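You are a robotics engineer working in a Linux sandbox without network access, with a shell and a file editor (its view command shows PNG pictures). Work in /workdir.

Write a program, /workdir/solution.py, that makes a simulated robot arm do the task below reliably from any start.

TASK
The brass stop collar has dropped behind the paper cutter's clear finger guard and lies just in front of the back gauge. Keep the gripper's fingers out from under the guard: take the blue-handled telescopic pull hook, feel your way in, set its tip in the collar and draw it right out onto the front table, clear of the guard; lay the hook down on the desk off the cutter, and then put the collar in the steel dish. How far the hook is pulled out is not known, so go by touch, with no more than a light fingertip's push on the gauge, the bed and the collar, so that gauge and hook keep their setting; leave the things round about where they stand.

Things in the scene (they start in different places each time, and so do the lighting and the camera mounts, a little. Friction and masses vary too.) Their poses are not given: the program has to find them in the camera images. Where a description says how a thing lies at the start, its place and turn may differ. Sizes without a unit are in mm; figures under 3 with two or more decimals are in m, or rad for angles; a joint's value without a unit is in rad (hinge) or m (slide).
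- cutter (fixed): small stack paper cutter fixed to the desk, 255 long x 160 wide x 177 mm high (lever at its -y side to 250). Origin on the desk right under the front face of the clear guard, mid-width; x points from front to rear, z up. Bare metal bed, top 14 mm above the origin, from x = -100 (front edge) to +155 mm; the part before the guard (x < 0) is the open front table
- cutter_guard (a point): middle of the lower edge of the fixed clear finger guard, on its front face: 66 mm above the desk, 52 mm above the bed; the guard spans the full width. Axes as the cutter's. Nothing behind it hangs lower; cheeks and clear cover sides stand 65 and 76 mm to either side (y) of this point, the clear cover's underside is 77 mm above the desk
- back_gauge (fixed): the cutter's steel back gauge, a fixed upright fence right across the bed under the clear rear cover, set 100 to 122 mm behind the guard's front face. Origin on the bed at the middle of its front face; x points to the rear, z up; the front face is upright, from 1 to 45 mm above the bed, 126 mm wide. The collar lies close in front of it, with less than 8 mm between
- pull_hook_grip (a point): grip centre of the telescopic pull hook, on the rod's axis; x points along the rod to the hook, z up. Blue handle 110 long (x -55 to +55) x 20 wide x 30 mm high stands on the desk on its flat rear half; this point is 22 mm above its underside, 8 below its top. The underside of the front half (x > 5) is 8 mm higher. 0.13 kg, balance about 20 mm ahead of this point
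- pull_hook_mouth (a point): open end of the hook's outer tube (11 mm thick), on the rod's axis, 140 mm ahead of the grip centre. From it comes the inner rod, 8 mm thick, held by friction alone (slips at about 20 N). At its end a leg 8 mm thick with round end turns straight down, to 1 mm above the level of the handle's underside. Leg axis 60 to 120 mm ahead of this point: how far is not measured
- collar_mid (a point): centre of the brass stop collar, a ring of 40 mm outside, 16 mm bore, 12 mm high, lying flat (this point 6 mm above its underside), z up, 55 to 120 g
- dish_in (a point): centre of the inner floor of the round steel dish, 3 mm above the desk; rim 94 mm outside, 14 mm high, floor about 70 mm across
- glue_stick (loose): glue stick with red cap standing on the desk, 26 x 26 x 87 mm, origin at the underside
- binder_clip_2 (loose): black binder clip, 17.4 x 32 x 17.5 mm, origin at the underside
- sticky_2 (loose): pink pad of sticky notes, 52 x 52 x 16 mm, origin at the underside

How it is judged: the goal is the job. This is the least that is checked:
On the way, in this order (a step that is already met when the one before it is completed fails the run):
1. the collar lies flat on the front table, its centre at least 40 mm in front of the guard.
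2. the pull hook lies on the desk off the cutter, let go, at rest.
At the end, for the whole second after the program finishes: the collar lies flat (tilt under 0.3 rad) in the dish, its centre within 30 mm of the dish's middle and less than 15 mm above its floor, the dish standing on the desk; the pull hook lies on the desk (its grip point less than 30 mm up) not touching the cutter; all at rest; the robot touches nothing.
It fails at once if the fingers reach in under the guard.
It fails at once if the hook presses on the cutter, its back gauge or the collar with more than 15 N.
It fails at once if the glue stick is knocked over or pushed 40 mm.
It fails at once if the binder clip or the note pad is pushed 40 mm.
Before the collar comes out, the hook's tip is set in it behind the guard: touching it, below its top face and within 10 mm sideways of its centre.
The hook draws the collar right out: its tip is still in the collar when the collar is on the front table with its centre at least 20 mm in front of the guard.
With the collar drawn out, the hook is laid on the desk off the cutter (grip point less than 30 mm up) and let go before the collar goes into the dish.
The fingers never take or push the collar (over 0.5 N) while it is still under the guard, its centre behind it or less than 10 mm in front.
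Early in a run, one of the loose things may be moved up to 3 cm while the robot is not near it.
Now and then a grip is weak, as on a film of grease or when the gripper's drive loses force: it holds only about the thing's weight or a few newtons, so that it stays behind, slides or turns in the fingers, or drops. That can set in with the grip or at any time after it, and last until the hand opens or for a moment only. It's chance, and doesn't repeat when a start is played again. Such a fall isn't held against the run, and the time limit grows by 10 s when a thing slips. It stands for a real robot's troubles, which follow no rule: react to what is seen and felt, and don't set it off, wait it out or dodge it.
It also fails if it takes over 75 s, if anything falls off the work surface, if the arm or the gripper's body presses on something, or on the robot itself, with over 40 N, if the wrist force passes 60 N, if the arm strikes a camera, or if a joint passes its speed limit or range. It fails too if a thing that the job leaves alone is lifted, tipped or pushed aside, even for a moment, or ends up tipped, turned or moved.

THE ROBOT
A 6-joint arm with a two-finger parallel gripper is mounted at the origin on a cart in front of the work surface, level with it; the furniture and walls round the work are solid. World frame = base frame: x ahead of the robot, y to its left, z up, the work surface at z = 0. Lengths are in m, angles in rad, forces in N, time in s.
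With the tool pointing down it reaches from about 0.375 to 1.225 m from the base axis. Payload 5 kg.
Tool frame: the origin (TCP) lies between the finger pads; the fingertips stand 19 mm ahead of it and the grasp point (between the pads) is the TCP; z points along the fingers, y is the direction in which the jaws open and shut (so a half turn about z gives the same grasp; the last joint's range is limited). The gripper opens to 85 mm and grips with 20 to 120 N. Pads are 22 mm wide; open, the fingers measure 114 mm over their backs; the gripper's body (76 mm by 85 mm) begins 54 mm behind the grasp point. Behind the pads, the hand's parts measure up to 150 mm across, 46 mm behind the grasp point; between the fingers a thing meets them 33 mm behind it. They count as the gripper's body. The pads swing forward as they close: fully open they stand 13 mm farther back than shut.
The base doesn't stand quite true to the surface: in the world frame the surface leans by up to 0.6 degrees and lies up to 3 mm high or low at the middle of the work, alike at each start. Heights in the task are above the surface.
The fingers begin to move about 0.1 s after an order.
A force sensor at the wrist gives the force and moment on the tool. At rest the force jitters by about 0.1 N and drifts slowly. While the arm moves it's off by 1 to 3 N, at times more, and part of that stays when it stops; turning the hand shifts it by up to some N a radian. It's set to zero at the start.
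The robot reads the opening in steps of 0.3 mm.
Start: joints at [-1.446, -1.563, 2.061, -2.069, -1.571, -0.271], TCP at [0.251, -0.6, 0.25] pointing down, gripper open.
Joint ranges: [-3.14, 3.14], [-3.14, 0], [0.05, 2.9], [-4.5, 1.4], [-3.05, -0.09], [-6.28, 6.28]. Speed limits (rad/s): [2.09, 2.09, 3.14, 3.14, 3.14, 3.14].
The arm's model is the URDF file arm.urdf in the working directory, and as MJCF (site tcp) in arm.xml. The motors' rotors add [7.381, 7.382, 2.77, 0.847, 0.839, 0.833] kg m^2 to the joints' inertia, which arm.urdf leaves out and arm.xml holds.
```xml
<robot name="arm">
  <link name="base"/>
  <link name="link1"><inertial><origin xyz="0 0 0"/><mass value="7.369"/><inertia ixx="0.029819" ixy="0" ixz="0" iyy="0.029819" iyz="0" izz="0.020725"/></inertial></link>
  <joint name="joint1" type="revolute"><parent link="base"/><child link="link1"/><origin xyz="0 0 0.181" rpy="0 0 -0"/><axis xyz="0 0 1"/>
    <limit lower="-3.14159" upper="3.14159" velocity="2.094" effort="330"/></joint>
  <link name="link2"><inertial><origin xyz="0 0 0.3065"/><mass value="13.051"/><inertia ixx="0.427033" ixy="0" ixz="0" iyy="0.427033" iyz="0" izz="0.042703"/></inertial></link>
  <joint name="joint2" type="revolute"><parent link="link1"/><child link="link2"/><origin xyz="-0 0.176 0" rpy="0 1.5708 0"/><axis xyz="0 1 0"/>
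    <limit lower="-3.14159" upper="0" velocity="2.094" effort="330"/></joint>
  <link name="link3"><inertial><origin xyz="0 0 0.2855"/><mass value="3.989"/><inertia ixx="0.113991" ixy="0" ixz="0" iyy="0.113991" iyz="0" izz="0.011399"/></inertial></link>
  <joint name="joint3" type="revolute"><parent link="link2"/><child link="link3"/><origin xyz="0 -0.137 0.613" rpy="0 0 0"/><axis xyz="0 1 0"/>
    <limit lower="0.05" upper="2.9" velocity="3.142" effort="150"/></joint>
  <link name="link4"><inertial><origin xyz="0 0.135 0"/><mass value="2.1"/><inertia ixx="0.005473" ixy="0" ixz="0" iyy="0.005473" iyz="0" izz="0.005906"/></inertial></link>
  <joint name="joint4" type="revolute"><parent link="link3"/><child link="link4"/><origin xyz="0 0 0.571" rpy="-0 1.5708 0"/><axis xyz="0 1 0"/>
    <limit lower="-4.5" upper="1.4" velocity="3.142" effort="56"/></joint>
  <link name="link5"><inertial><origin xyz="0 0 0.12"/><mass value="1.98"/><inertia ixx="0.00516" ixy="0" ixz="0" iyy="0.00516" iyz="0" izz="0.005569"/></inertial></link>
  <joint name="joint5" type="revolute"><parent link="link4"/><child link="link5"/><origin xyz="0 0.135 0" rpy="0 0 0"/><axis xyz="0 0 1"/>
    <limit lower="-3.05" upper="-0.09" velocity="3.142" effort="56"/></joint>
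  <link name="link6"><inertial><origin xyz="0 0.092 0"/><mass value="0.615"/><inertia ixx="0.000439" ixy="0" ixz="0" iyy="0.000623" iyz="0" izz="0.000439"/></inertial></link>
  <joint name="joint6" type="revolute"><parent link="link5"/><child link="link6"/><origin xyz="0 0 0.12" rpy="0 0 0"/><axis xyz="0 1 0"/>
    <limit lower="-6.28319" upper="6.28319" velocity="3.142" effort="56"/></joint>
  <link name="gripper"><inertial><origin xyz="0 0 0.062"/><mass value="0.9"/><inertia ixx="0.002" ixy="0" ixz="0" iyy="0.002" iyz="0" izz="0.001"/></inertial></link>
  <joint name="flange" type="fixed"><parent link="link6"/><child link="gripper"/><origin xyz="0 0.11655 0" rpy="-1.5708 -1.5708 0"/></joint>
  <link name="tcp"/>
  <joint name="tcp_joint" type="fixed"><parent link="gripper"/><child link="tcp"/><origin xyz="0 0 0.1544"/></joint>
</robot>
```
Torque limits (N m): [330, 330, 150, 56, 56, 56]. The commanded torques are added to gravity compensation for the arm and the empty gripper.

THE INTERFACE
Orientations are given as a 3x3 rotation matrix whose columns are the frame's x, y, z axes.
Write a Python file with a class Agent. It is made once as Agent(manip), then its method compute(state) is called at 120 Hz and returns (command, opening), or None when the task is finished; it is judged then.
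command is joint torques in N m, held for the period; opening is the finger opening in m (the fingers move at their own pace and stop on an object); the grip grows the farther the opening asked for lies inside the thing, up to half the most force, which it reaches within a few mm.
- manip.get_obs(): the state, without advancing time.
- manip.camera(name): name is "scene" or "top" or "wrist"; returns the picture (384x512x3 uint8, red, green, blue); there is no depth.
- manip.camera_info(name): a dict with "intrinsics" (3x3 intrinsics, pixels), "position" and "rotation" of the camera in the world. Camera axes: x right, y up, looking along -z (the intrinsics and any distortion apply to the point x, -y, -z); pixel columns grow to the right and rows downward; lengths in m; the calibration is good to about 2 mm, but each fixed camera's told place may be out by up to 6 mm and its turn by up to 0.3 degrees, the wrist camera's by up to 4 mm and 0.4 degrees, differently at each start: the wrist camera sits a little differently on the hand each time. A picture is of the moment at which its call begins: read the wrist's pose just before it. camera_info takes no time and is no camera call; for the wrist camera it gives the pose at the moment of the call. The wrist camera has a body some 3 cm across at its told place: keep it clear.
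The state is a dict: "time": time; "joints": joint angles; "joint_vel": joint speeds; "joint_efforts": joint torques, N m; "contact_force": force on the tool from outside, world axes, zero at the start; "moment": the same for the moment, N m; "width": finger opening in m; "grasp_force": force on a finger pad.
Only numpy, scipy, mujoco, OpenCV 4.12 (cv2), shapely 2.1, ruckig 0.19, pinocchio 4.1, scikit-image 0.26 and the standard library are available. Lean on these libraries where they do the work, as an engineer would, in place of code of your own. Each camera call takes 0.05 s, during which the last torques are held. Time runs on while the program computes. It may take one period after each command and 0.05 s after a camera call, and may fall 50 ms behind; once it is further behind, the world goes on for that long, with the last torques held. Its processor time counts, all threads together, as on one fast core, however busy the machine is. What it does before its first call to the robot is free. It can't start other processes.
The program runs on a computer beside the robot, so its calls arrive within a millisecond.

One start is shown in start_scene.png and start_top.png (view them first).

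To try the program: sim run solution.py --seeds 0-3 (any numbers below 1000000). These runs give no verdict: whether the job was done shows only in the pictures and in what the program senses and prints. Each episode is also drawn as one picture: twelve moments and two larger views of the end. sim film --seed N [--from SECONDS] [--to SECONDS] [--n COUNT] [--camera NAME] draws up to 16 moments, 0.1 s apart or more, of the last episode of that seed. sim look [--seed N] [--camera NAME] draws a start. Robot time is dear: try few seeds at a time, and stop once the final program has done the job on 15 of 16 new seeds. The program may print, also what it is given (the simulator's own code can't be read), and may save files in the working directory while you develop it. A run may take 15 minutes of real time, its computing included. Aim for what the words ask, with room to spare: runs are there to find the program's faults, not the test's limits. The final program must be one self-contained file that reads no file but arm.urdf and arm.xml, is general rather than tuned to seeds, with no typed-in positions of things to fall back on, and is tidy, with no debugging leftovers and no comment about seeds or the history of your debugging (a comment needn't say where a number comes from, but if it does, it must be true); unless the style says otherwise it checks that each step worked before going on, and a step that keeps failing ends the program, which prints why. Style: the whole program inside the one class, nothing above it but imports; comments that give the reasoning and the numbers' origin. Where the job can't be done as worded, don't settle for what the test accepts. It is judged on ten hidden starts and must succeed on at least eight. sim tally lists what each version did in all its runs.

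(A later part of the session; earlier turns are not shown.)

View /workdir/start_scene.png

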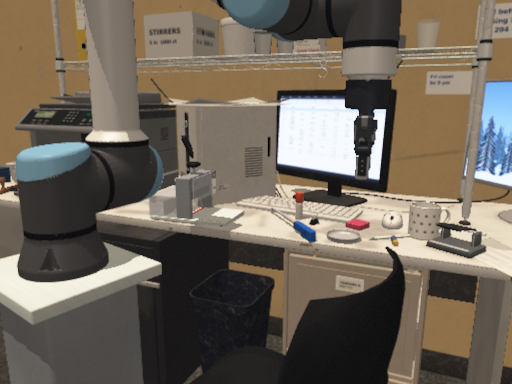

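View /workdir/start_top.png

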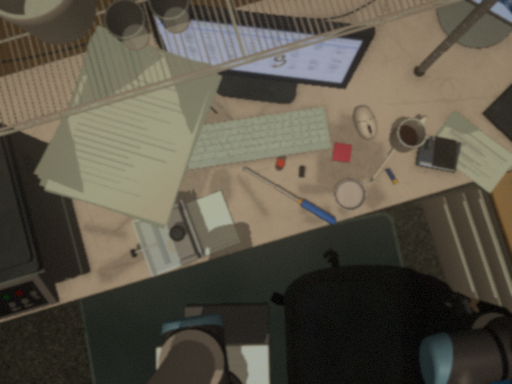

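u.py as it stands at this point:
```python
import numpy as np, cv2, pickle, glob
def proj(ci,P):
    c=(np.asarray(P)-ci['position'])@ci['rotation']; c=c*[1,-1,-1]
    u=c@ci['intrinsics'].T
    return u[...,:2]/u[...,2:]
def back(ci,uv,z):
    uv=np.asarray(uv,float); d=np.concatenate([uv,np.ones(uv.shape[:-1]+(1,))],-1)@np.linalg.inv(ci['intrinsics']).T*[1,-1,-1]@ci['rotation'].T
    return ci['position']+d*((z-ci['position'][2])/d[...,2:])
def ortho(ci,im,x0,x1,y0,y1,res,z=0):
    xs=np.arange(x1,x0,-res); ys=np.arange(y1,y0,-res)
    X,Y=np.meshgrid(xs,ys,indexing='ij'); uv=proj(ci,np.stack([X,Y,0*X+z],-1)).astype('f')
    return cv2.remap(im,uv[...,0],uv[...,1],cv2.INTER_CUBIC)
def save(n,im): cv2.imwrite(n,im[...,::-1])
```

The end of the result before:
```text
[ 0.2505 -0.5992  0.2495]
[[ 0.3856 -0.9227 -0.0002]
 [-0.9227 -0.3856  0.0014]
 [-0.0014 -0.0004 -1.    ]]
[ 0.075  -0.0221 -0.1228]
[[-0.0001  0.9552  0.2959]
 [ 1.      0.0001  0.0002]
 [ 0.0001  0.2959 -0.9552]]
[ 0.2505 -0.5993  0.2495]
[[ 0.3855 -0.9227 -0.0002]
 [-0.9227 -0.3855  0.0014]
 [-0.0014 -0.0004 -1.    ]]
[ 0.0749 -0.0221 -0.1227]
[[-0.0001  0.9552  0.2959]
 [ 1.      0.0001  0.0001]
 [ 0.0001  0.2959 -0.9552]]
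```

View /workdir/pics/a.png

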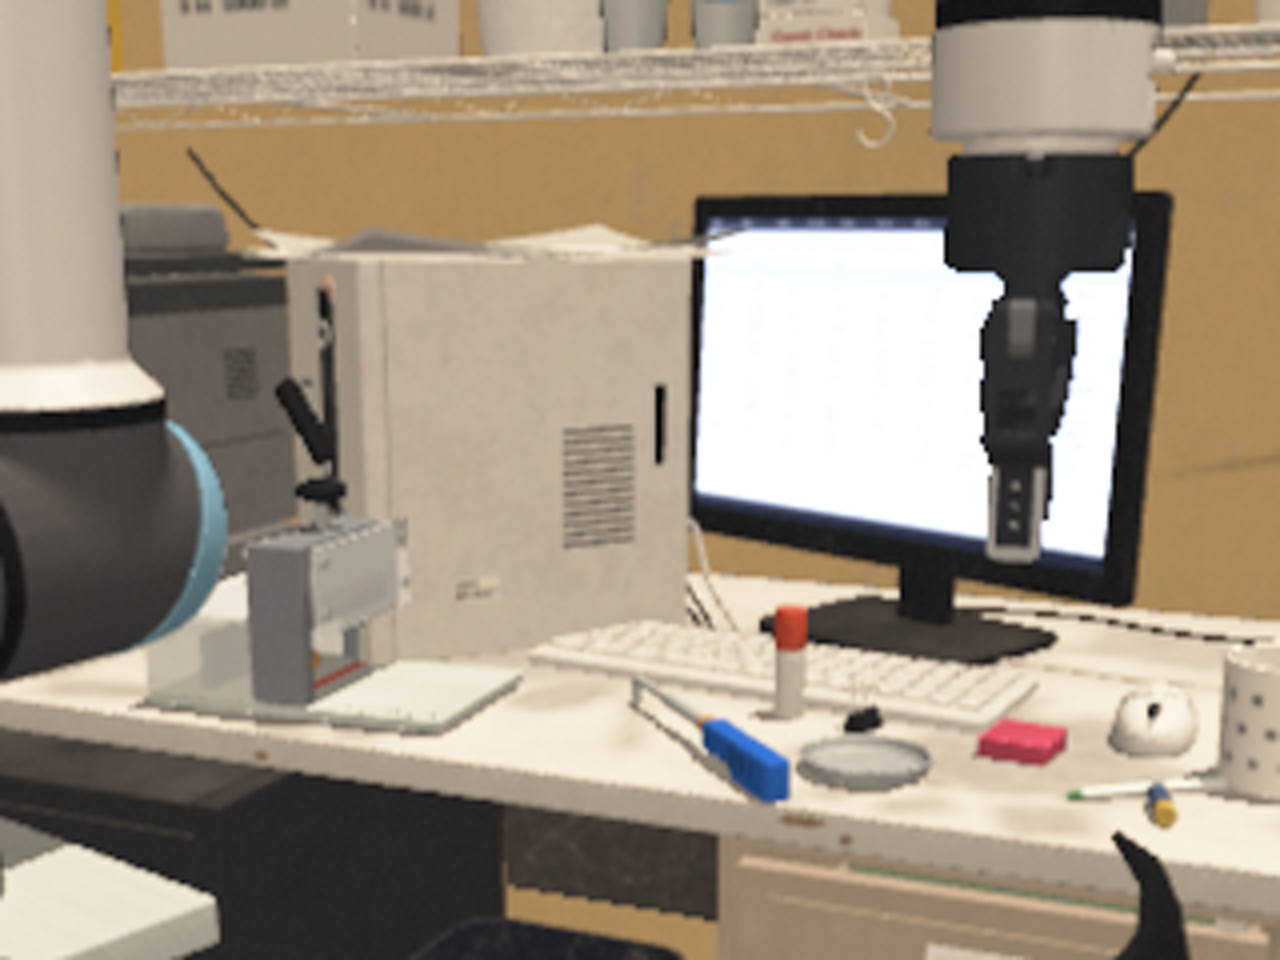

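```bash
cd /workdir; cat > ex1.py <<'E'
import numpy as np, cv2, pickle, time, os, mujoco
from scipy.spatial.transform import Rotation as Rot
class Agent:
    def __init__(s, m):
        s.m=m; s.mod=mujoco.MjModel.from_xml_path('arm.xml'); s.d=mujoco.MjData(s.mod)
        s.g=s.run(); s.I=np.zeros(6); s.op=0.085; s.qr=None; s.log=[]; s.shots=[]
    def fk(s,q):
        s.d.qpos[:]=q; mujoco.mj_kinematics(s.mod,s.d); mujoco.mj_comPos(s.mod,s.d)
        return s.d.site_xpos[0].copy(), s.d.site_xmat[0].reshape(3,3).copy()
    def ik(s,p,R,q):
        q=q.copy(); J=np.zeros((6,6))
        for i in range(20):
            a,B=s.fk(q); e=np.r_[p-a,Rot.from_matrix(R@B.T).as_rotvec()]
            if abs(e).max()<1e-7: break
            mujoco.mj_jacSite(s.mod,s.d,J[:3],J[3:],0); q+=np.linalg.solve(J,e)
        return q
    def compute(s, st):
        s.st=st
        if s.qr is None: s.qr=st['joints'].copy(); s.vr=np.zeros(6); s.ar=np.zeros(6)
        try: next(s.g)
        except StopIteration:
            pickle.dump((s.log,s.shots),open(f'd/ex1_{time.time_ns()}.pkl','wb')); return None
        st=s.st=s.m.get_obs()
        q,v=st['joints'],st['joint_vel']
        s.d.qpos[:]=q; s.d.qvel[:]=s.vr; mujoco.mj_forward(s.mod,s.d); b=s.d.qfrc_bias.copy()
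        s.d.qvel[:]=0; mujoco.mj_forward(s.mod,s.d); b-=s.d.qfrc_bias
        e=s.qr-q; w=30
        s.I+=e*w*w*6/120
        a=s.ar+w*w*e+1.7*w*(s.vr-v)+s.I
        tau=np.zeros(6); mujoco.mj_mulM(s.mod,s.d,tau,a); tau+=b
        ff=np.zeros(6); mujoco.mj_mulM(s.mod,s.d,ff,s.ar); ff+=b
        s.log.append(np.r_[st['time'],q,v,s.qr,s.vr,tau,ff,st['contact_force'],st['moment'],st['width'],st['grasp_force']])
        return tau,s.op
    def R(s,yaw,tilt):
        return Rot.from_euler('z',yaw).as_matrix()@np.diag([1,-1,-1.])@Rot.from_euler('y',tilt).as_matrix()
    def move(s,p,R,T):
        p0,R0=s.fk(s.qr); rv=Rot.from_matrix(R@R0.T).as_rotvec(); p=np.array(p); t0=s.st['time']; h=1/120
        def at(t):
            u=np.clip(t/T,0,1); u=u**3*(10-15*u+6*u*u)
            return s.ik(p0+u*(p-p0),Rot.from_rotvec(u*rv).as_matrix()@R0,s.qr)
        while True:
            t=s.st['time']-t0
            a,b,c=at(t-h),at(t),at(t+h)
            s.qr=b; s.vr=(c-a)/2/h; s.ar=(a+c-2*b)/h/h
            if t>T+h: break
            yield
    def wait(s,T):
        t0=s.st['time']
        while s.st['time']<t0+T: yield
    def shot(s,n='wrist'):
        yield from s.wait(0.15)
        st=s.m.get_obs(); s.shots.append((n,s.m.camera_info(n),s.m.camera(n),s.fk(st['joints']),st['width'])); yield
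    def run(s):
        yield from s.shot('top'); yield from s.shot('scene')
        ci,im=s.shots[0][1:3]
        hsv=cv2.cvtColor(im,cv2.COLOR_RGB2HSV); mk=cv2.inRange(hsv,(100,130,60),(125,255,255))
        n,lab,stt,_=cv2.connectedComponentsWithStats(mk); k=1+stt[1:,4].argmax()
        v,u=np.nonzero(lab==k); d=np.c_[u,v,0*u+1]@np.linalg.inv(ci['intrinsics']).T*[1,-1,-1]@ci['rotation'].T
        P=(ci['position']+d*((0.028-ci['position'][2])/d[:,2:]))[:,:2]; c=P.mean(0); ax=np.linalg.svd(P-c,full_matrices=False)[2][0]; ax*=np.sign(ax[1])
        hy=np.arctan2(ax[1],ax[0]); print(c,hy)
        cy=np.radians(102); X=np.array([np.cos(cy),np.sin(cy),0]); O=np.array([0.485,0.06,0]); Z=np.array([0,0,1.]); A=np.r_[ax,0]; C=np.r_[c,0]
        yield from s.move(C+A*0.13+Z*0.17,s.R(hy-np.pi,0),1.8); yield from s.shot()
        yield from s.move(O-X*0.10+Z*0.17,s.R(cy-np.pi,-0.2),1.3); yield from s.shot()
        yield from s.move(O-X*0.09+Z*0.09,s.R(cy-np.pi,-0.6),1.0); yield from s.shot()
        yield from s.move(O-X*0.06+Z*0.07,s.R(cy-np.pi,-0.85),1.0); yield from s.shot()
        yield from s.move(O-X*0.17+Z*0.15,s.R(cy-np.pi,0),1.2)
        yield from s.move(C+A*0.05+Z*0.17,s.R(hy-np.pi+1.6,0),1.3)
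        yield from s.move(C+A*0.05+Z*0.15,s.R(hy,0.5),1.3); yield from s.shot()
        yield from s.move(C+A*0.02+Z*0.07,s.R(hy,0.5),0.8); yield from s.shot()
        yield from s.move(C+A*0.02+Z*0.027,s.R(hy,0.5),0.8); yield from s.shot()
        s.op=0; yield from s.wait(1.0); yield from s.shot()
        yield from s.move(C+A*0.02+Z*0.045,s.R(hy,0.5),0.8); yield from s.shot(); yield from s.shot('scene');yield from s.shot('top')
        yield from s.wait(.5)
E
time sim run ex1.py --seeds 0-3; ls pics
```

```text
seed 0: ran (17.01 s)
  peaks (forces smoothed over 0.04 s; joint_speed as a share of its limit): {'wrist_N': 13.55, 'joint_speed': 0.83}
  printed:
    [ 0.52057978 -0.31403567] 0.9751837298752882
seed 1: ran (17.01 s)
  peaks (forces smoothed over 0.04 s; joint_speed as a share of its limit): {'wrist_N': 10.78, 'joint_speed': 0.84}
  printed:
    [ 0.50462061 -0.26895475] 1.032499396183348
seed 2: ran (17.01 s)
  peaks (forces smoothed over 0.04 s; joint_speed as a share of its limit): {'wrist_N': 13.03, 'joint_speed': 0.83}
  printed:
    [ 0.51583602 -0.28248105] 1.057724107113272
seed 3: ran (17.01 s)
  peaks (forces smoothed over 0.04 s; joint_speed as a share of its limit): {'wrist_N': 11.1, 'joint_speed': 0.83}
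  printed:
    [ 0.51136988 -0.29217674] 1.115420689218505
seed 0 drawn, picture: /workdir/pics/film_12_0.png
seed 1 drawn, picture: /workdir/pics/film_12_1.png
seed 2 drawn, picture: /workdir/pics/film_12_2.png
seed 3 drawn, picture: /workdir/pics/film_12_3.png
4 run
a.png
b.png
film_12_0.png
film_12_1.png
film_12_2.png
film_12_3.png
look_1.png
look_2.png
look_3.png
look_4.png

real	0m49.921s
user	0m0.049s
sys	0m0.021s
```

```bash
cd /workdir; python - <<'E'
from u import *
for k,f in enumerate(sorted(glob.glob('d/ex1*'))):
    log,sh=pickle.load(open(f,'rb'))
    ims=[s[2] for s in sh[2:]]
    ims+= [0*ims[0]]*(12-len(ims))
    save(f'pics/e{k}.png',np.vstack([np.hstack(ims[i:i+3]) for i in range(0,12,3)]))
E
```

View /workdir/pics/e0.png

View /workdir/pics/film_12_0.png

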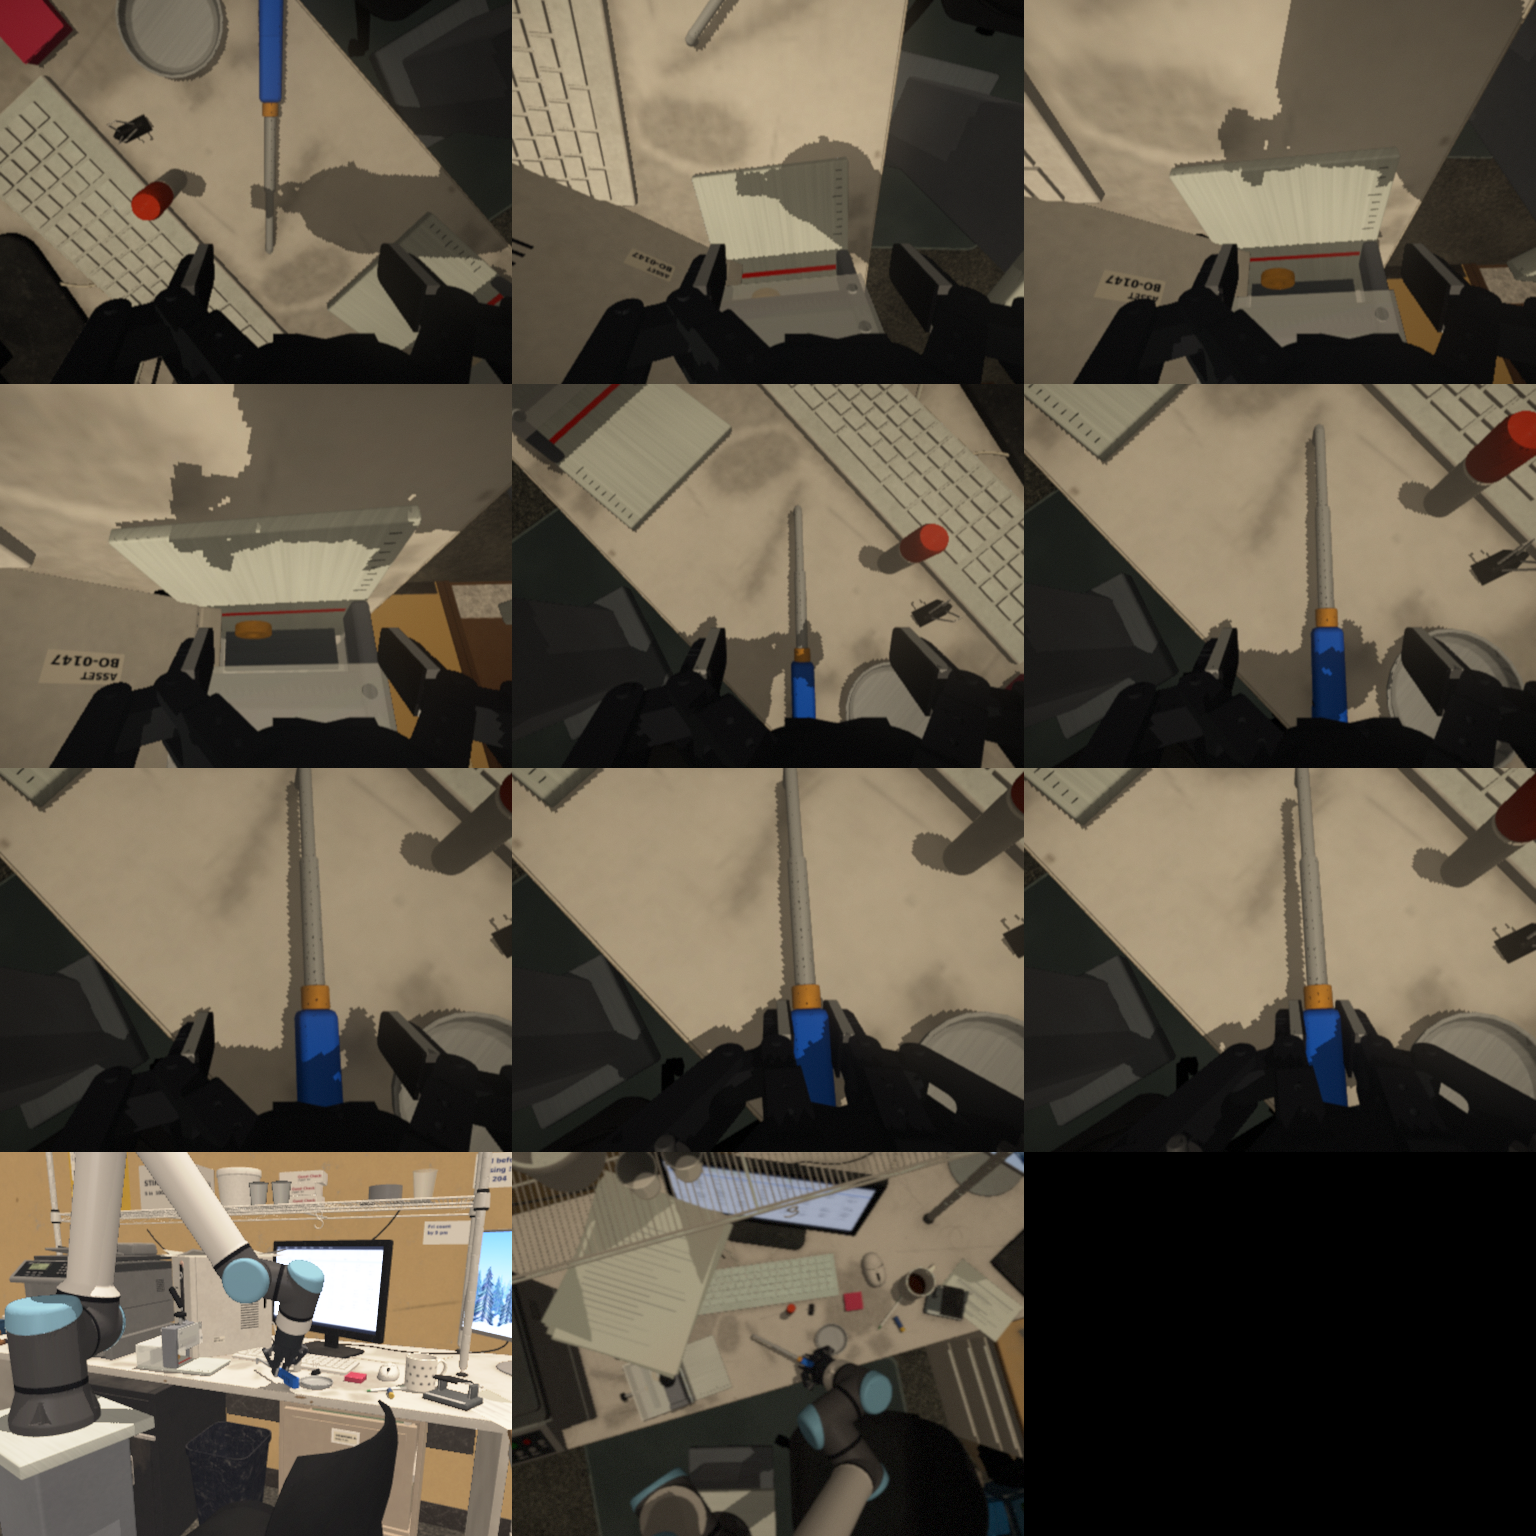

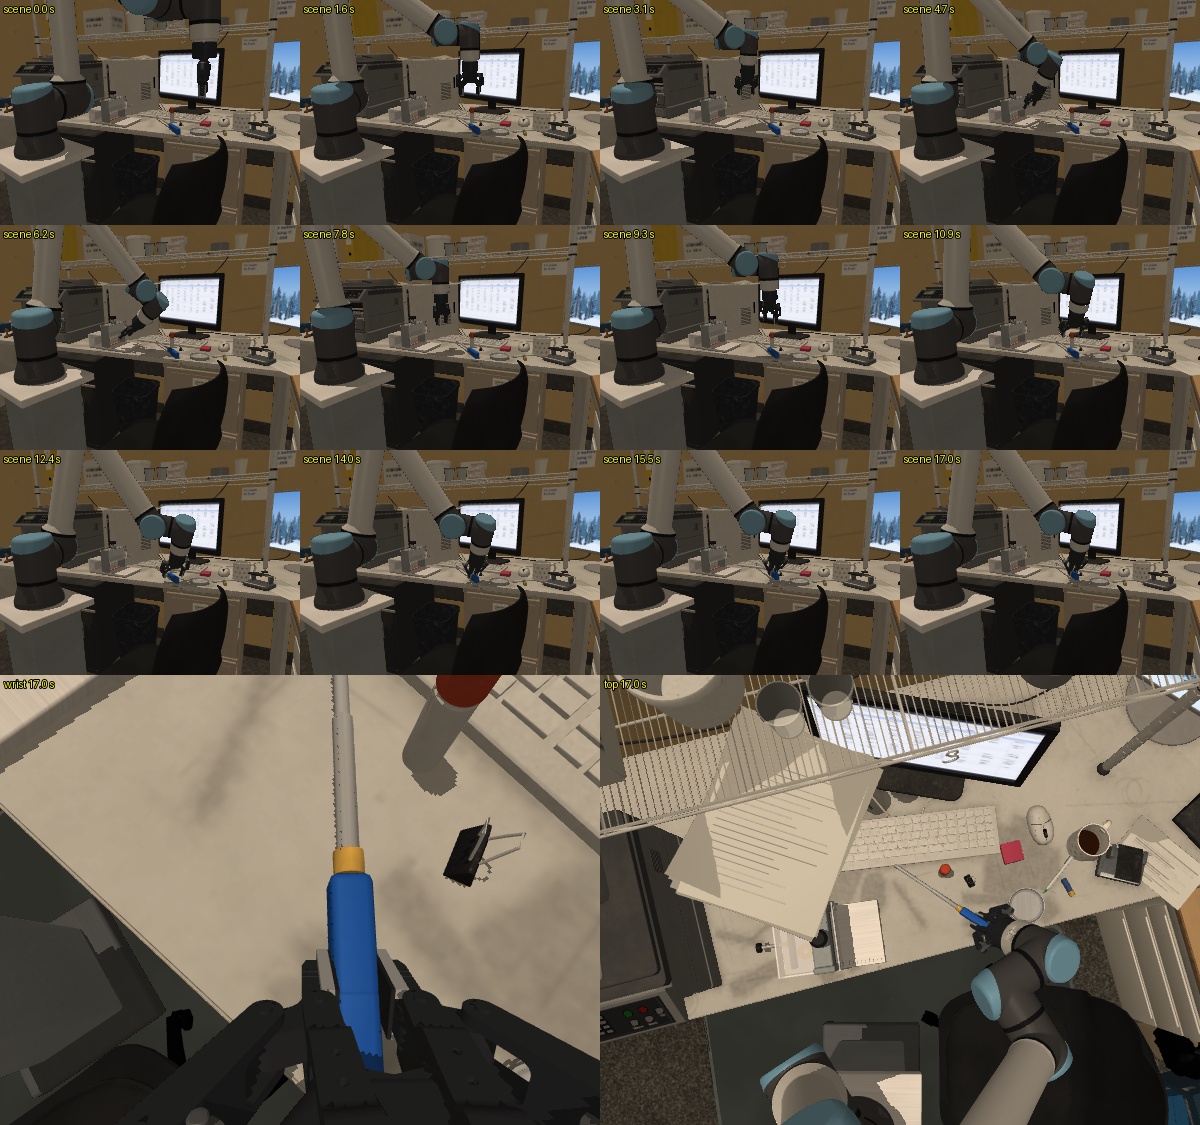

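```bash
cd /workdir; cat >> u.py <<'E'
def plot(name,t,series,H=170,W=1500):
    out=[]
    cols=[(200,0,0),(0,150,0),(0,0,220),(200,120,0),(150,0,150),(0,150,150)]
    for title,Y in series:
        Y=np.asarray(Y).reshape(len(t),-1); im=np.full((H,W,3),255,np.uint8); lo,hi=Y.min(),Y.max()+1e-12
        X=((t-t[0])/(t[-1]-t[0])*(W-1))
        for s in range(int(t[0])+1,int(t[-1])+1):
            x=int((s-t[0])/(t[-1]-t[0])*(W-1)); cv2.line(im,(x,0),(x,H),(225,225,225)); cv2.putText(im,str(s),(x,H-3),0,.33,(90,90,90))
        y0=int((hi)/(hi-lo)*(H-1)); cv2.line(im,(0,y0),(W,y0),(200,200,200))
        for j in range(Y.shape[1]):
            cv2.polylines(im,[np.c_[X,(hi-Y[:,j])/(hi-lo)*(H-1)].astype(np.int32)],False,cols[j%6])
        cv2.putText(im,f'{title} [{lo:.4g},{hi:.4g}]',(5,14),0,.5,(0,0,0)); im[-1]=0; out.append(im)
    save(name,np.vstack(out))
E
python - <<'E'
from u import *
log,sh=pickle.load(open(sorted(glob.glob('d/ex1*'))[0],'rb'))
L=np.array(log);t=L[:,0];q,v,qr,vr,tau,ff=[L[:,1+6*i:7+6*i] for i in range(6)]
plot('pics/a.png',t,[('e',qr-q),('vr',vr),('tau-ff 123',(tau-ff)[:,:3]),('456',(tau-ff)[:,3:]),('F',L[:,37:40]),('M',L[:,40:43]),('w',L[:,43]),('gf',L[:,44])])
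for j in range(6):
    m=abs(vr[:,j])>0.02
    A=np.c_[np.sign(vr[m,j]),vr[m,j],np.ones(m.sum())]; print(j,np.linalg.lstsq(A,(tau-ff)[m,j],rcond=None)[0])
ims=[]
for f in sorted(glob.glob('d/ex1*'))[1:]:
    log,sh=pickle.load(open(f,'rb')); ims.append(np.vstack([sh[i][2] for i in (2,3,5,6,10)]))
save('pics/b.png',np.hstack(ims))
E
```

View /workdir/pics/a.png

View /workdir/pics/b.png

```text
0 [0.02604469 4.70551762 0.01988534]
1 [ 0.22786172  3.25704538 -0.05118854]
2 [0.02114293 1.46236424 0.01190407]
3 [-0.00112282  0.54476355 -0.00732164]
4 [ 0.01313659  0.52115119 -0.00650045]
5 [0.02278615 0.51876003 0.00287155]
```

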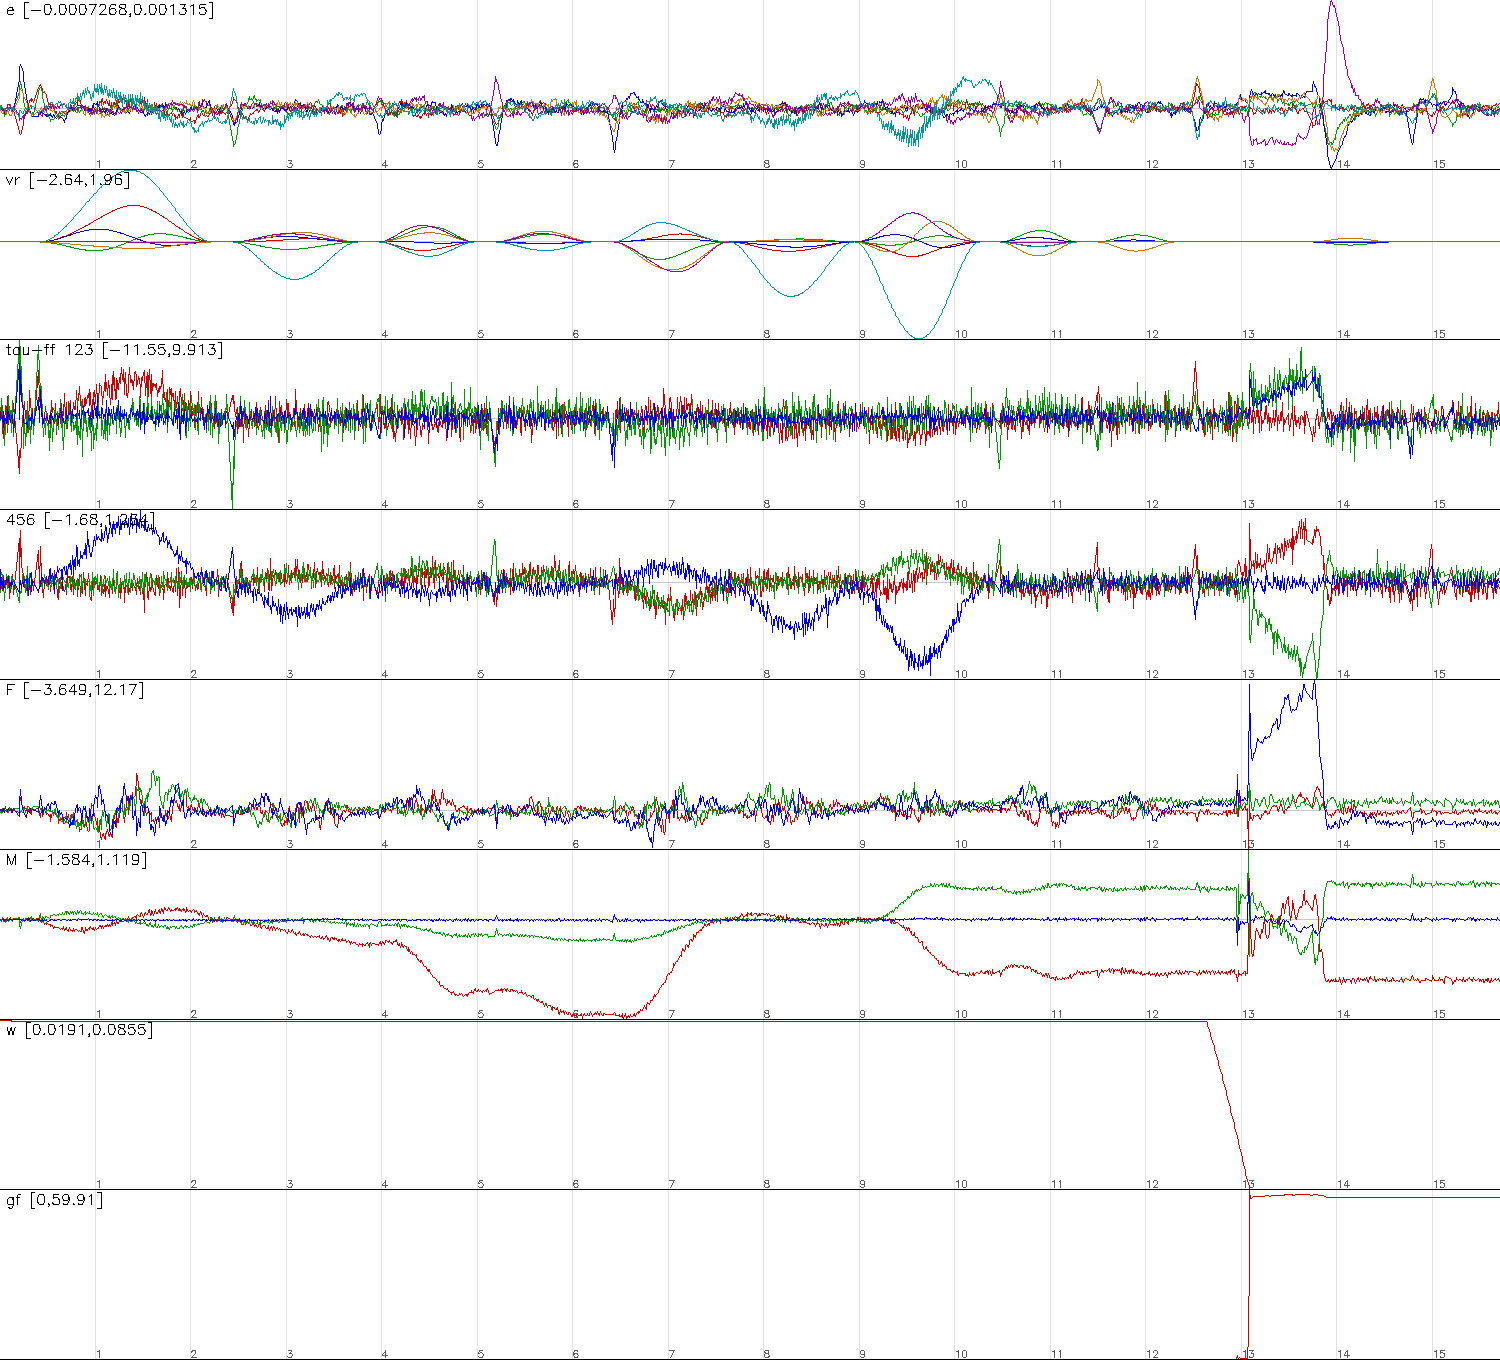

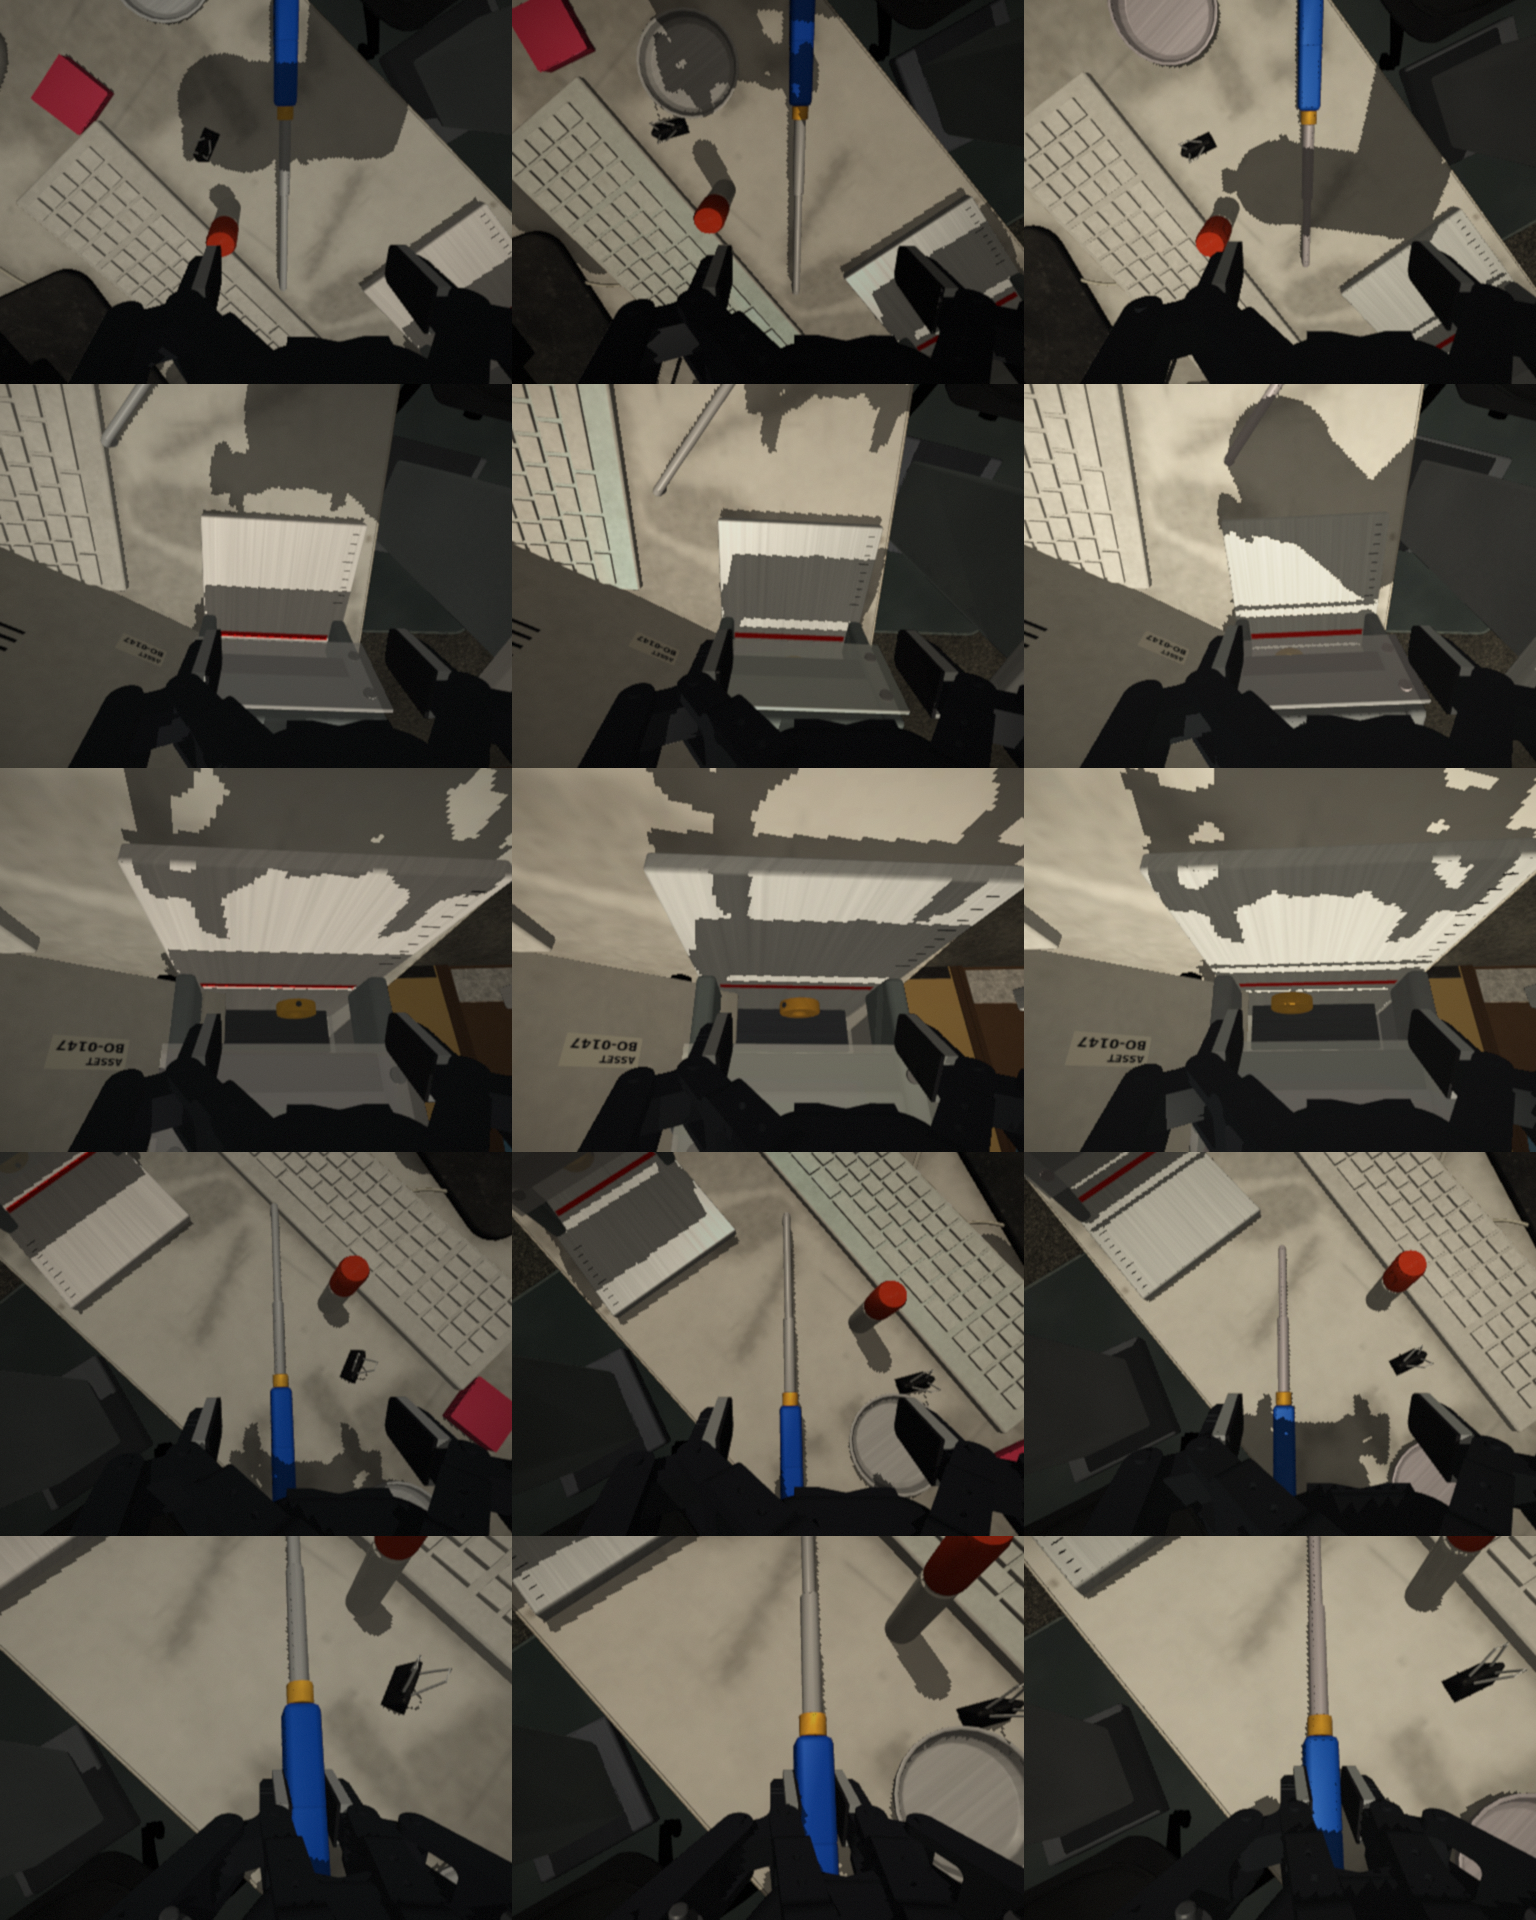

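```bash
cd /workdir; python - <<'E'
from u import *
A=[];B=[]
for f in sorted(glob.glob('d/ex1*')):
    log,sh=pickle.load(open(f,'rb'))
    A.append(np.hstack([ortho(sh[i][1],sh[i][2],0.36,0.60,-0.08,0.22,0.0006,0.014) for i in (3,4,6)]))
    B.append(np.vstack([cv2.resize(sh[4][2][220:320,200:400],None,fx=2.4,fy=2.4,interpolation=cv2.INTER_CUBIC),cv2.resize(sh[10][2][0:280,240:360],None,fx=4,fy=4,interpolation=cv2.INTER_CUBIC)]))
save('pics/a.png',np.vstack(A));save('pics/b.png',np.hstack(B))
E
```

View /workdir/pics/a.png

View /workdir/pics/b.png

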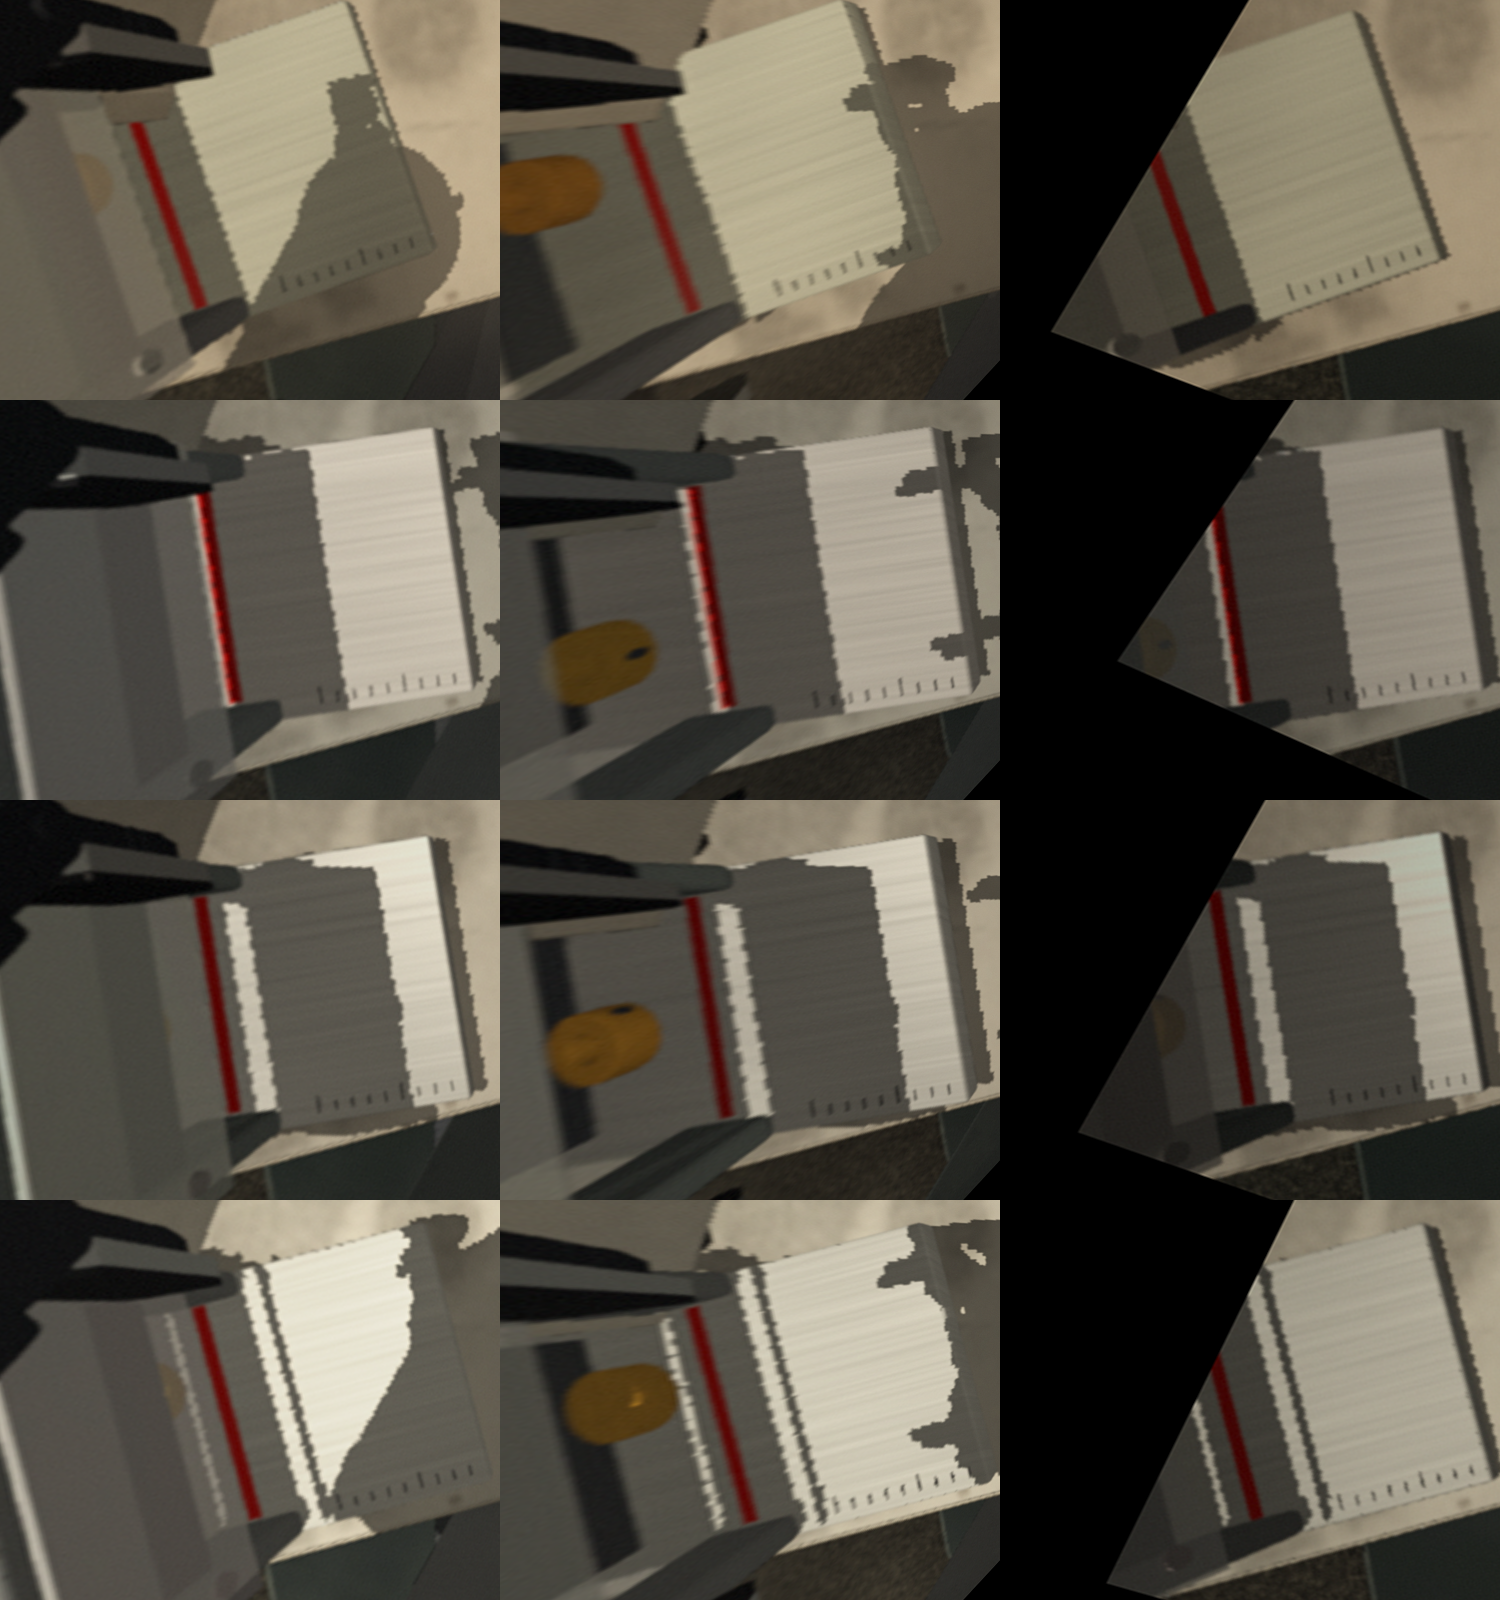

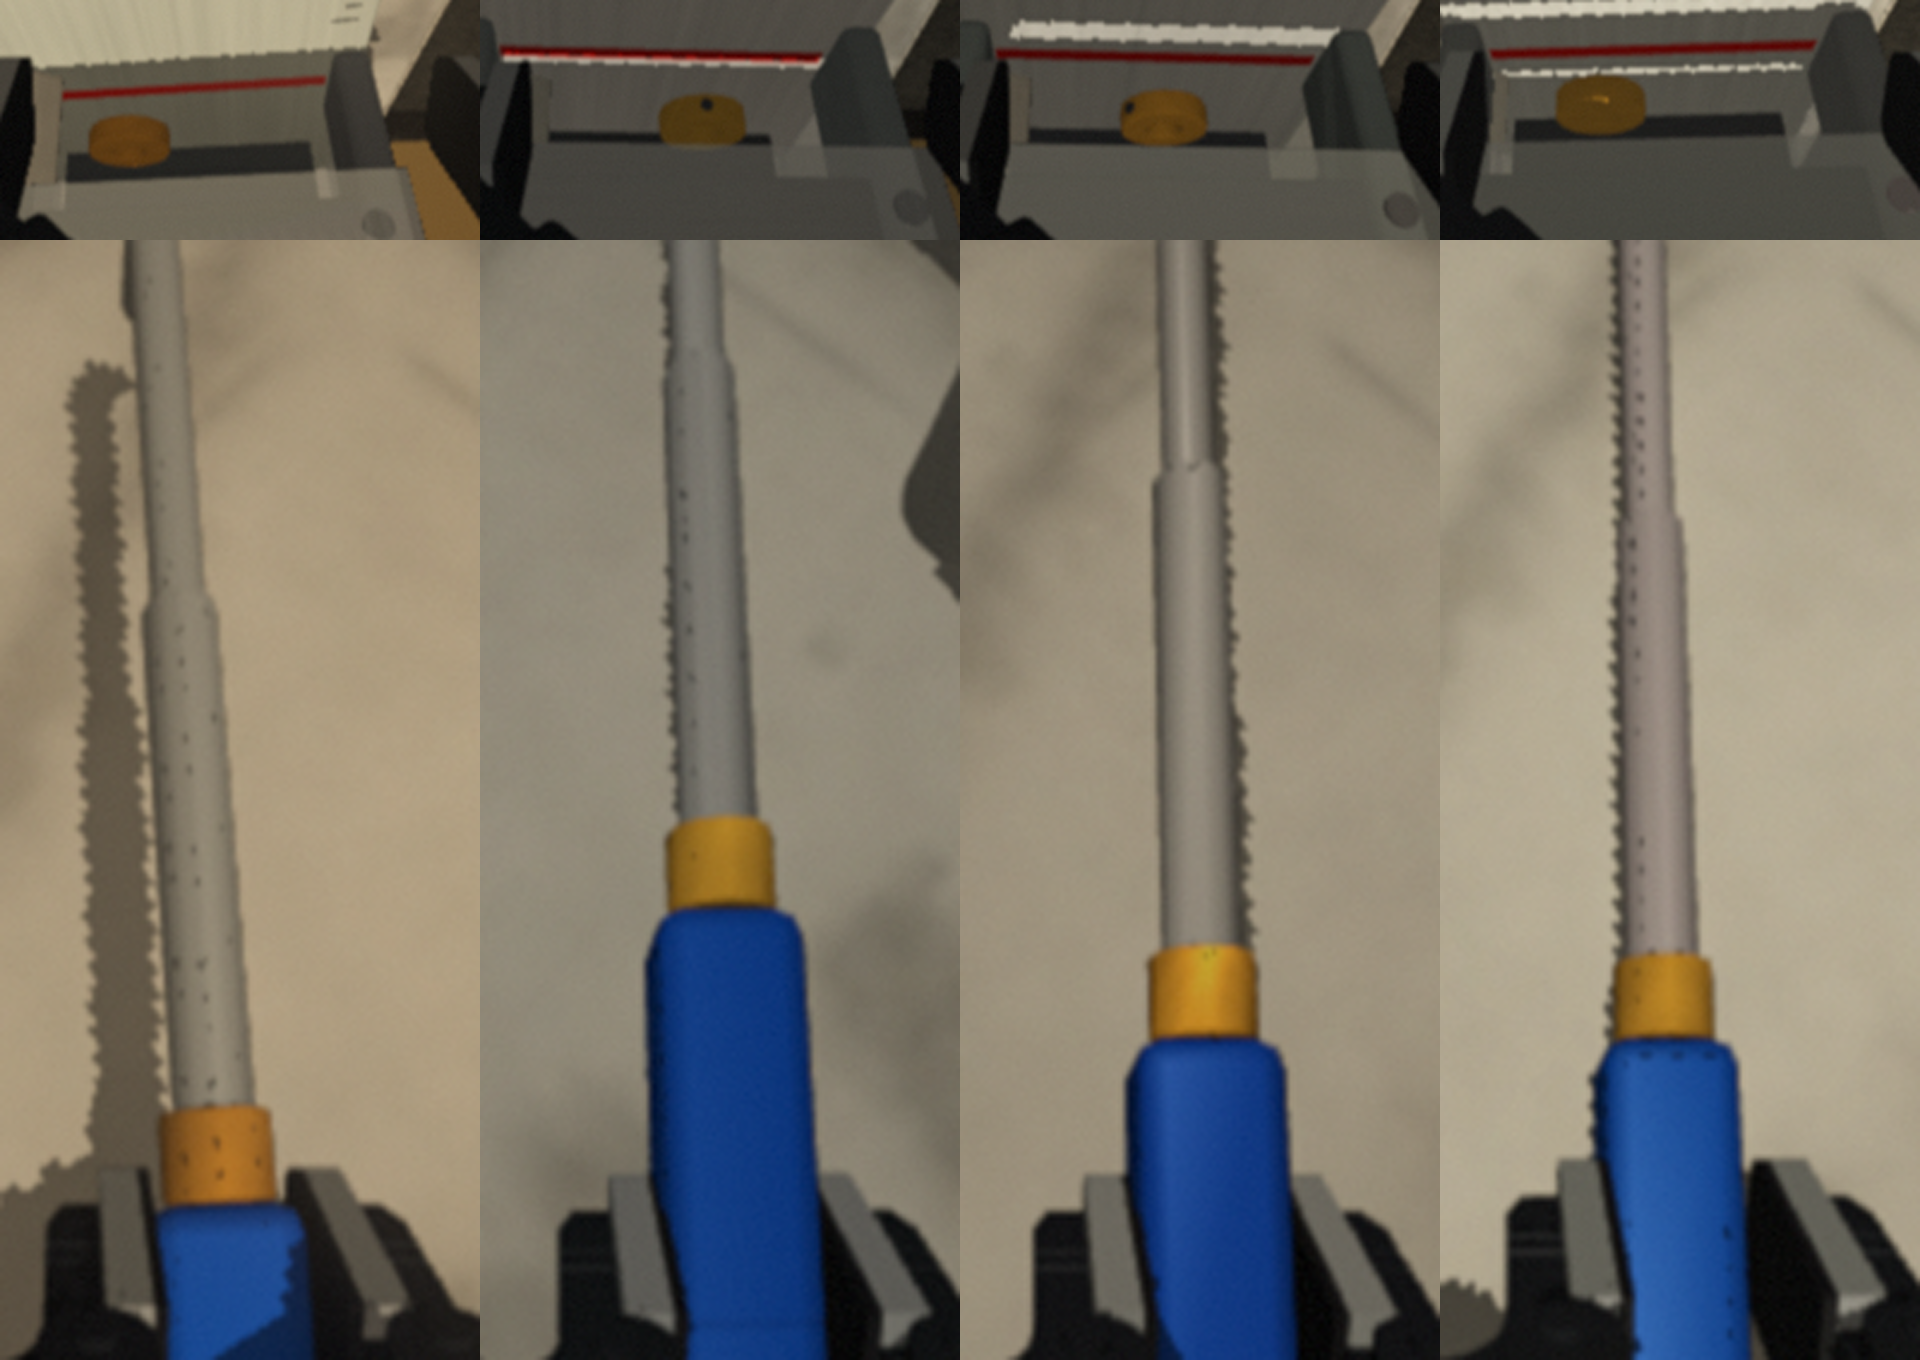

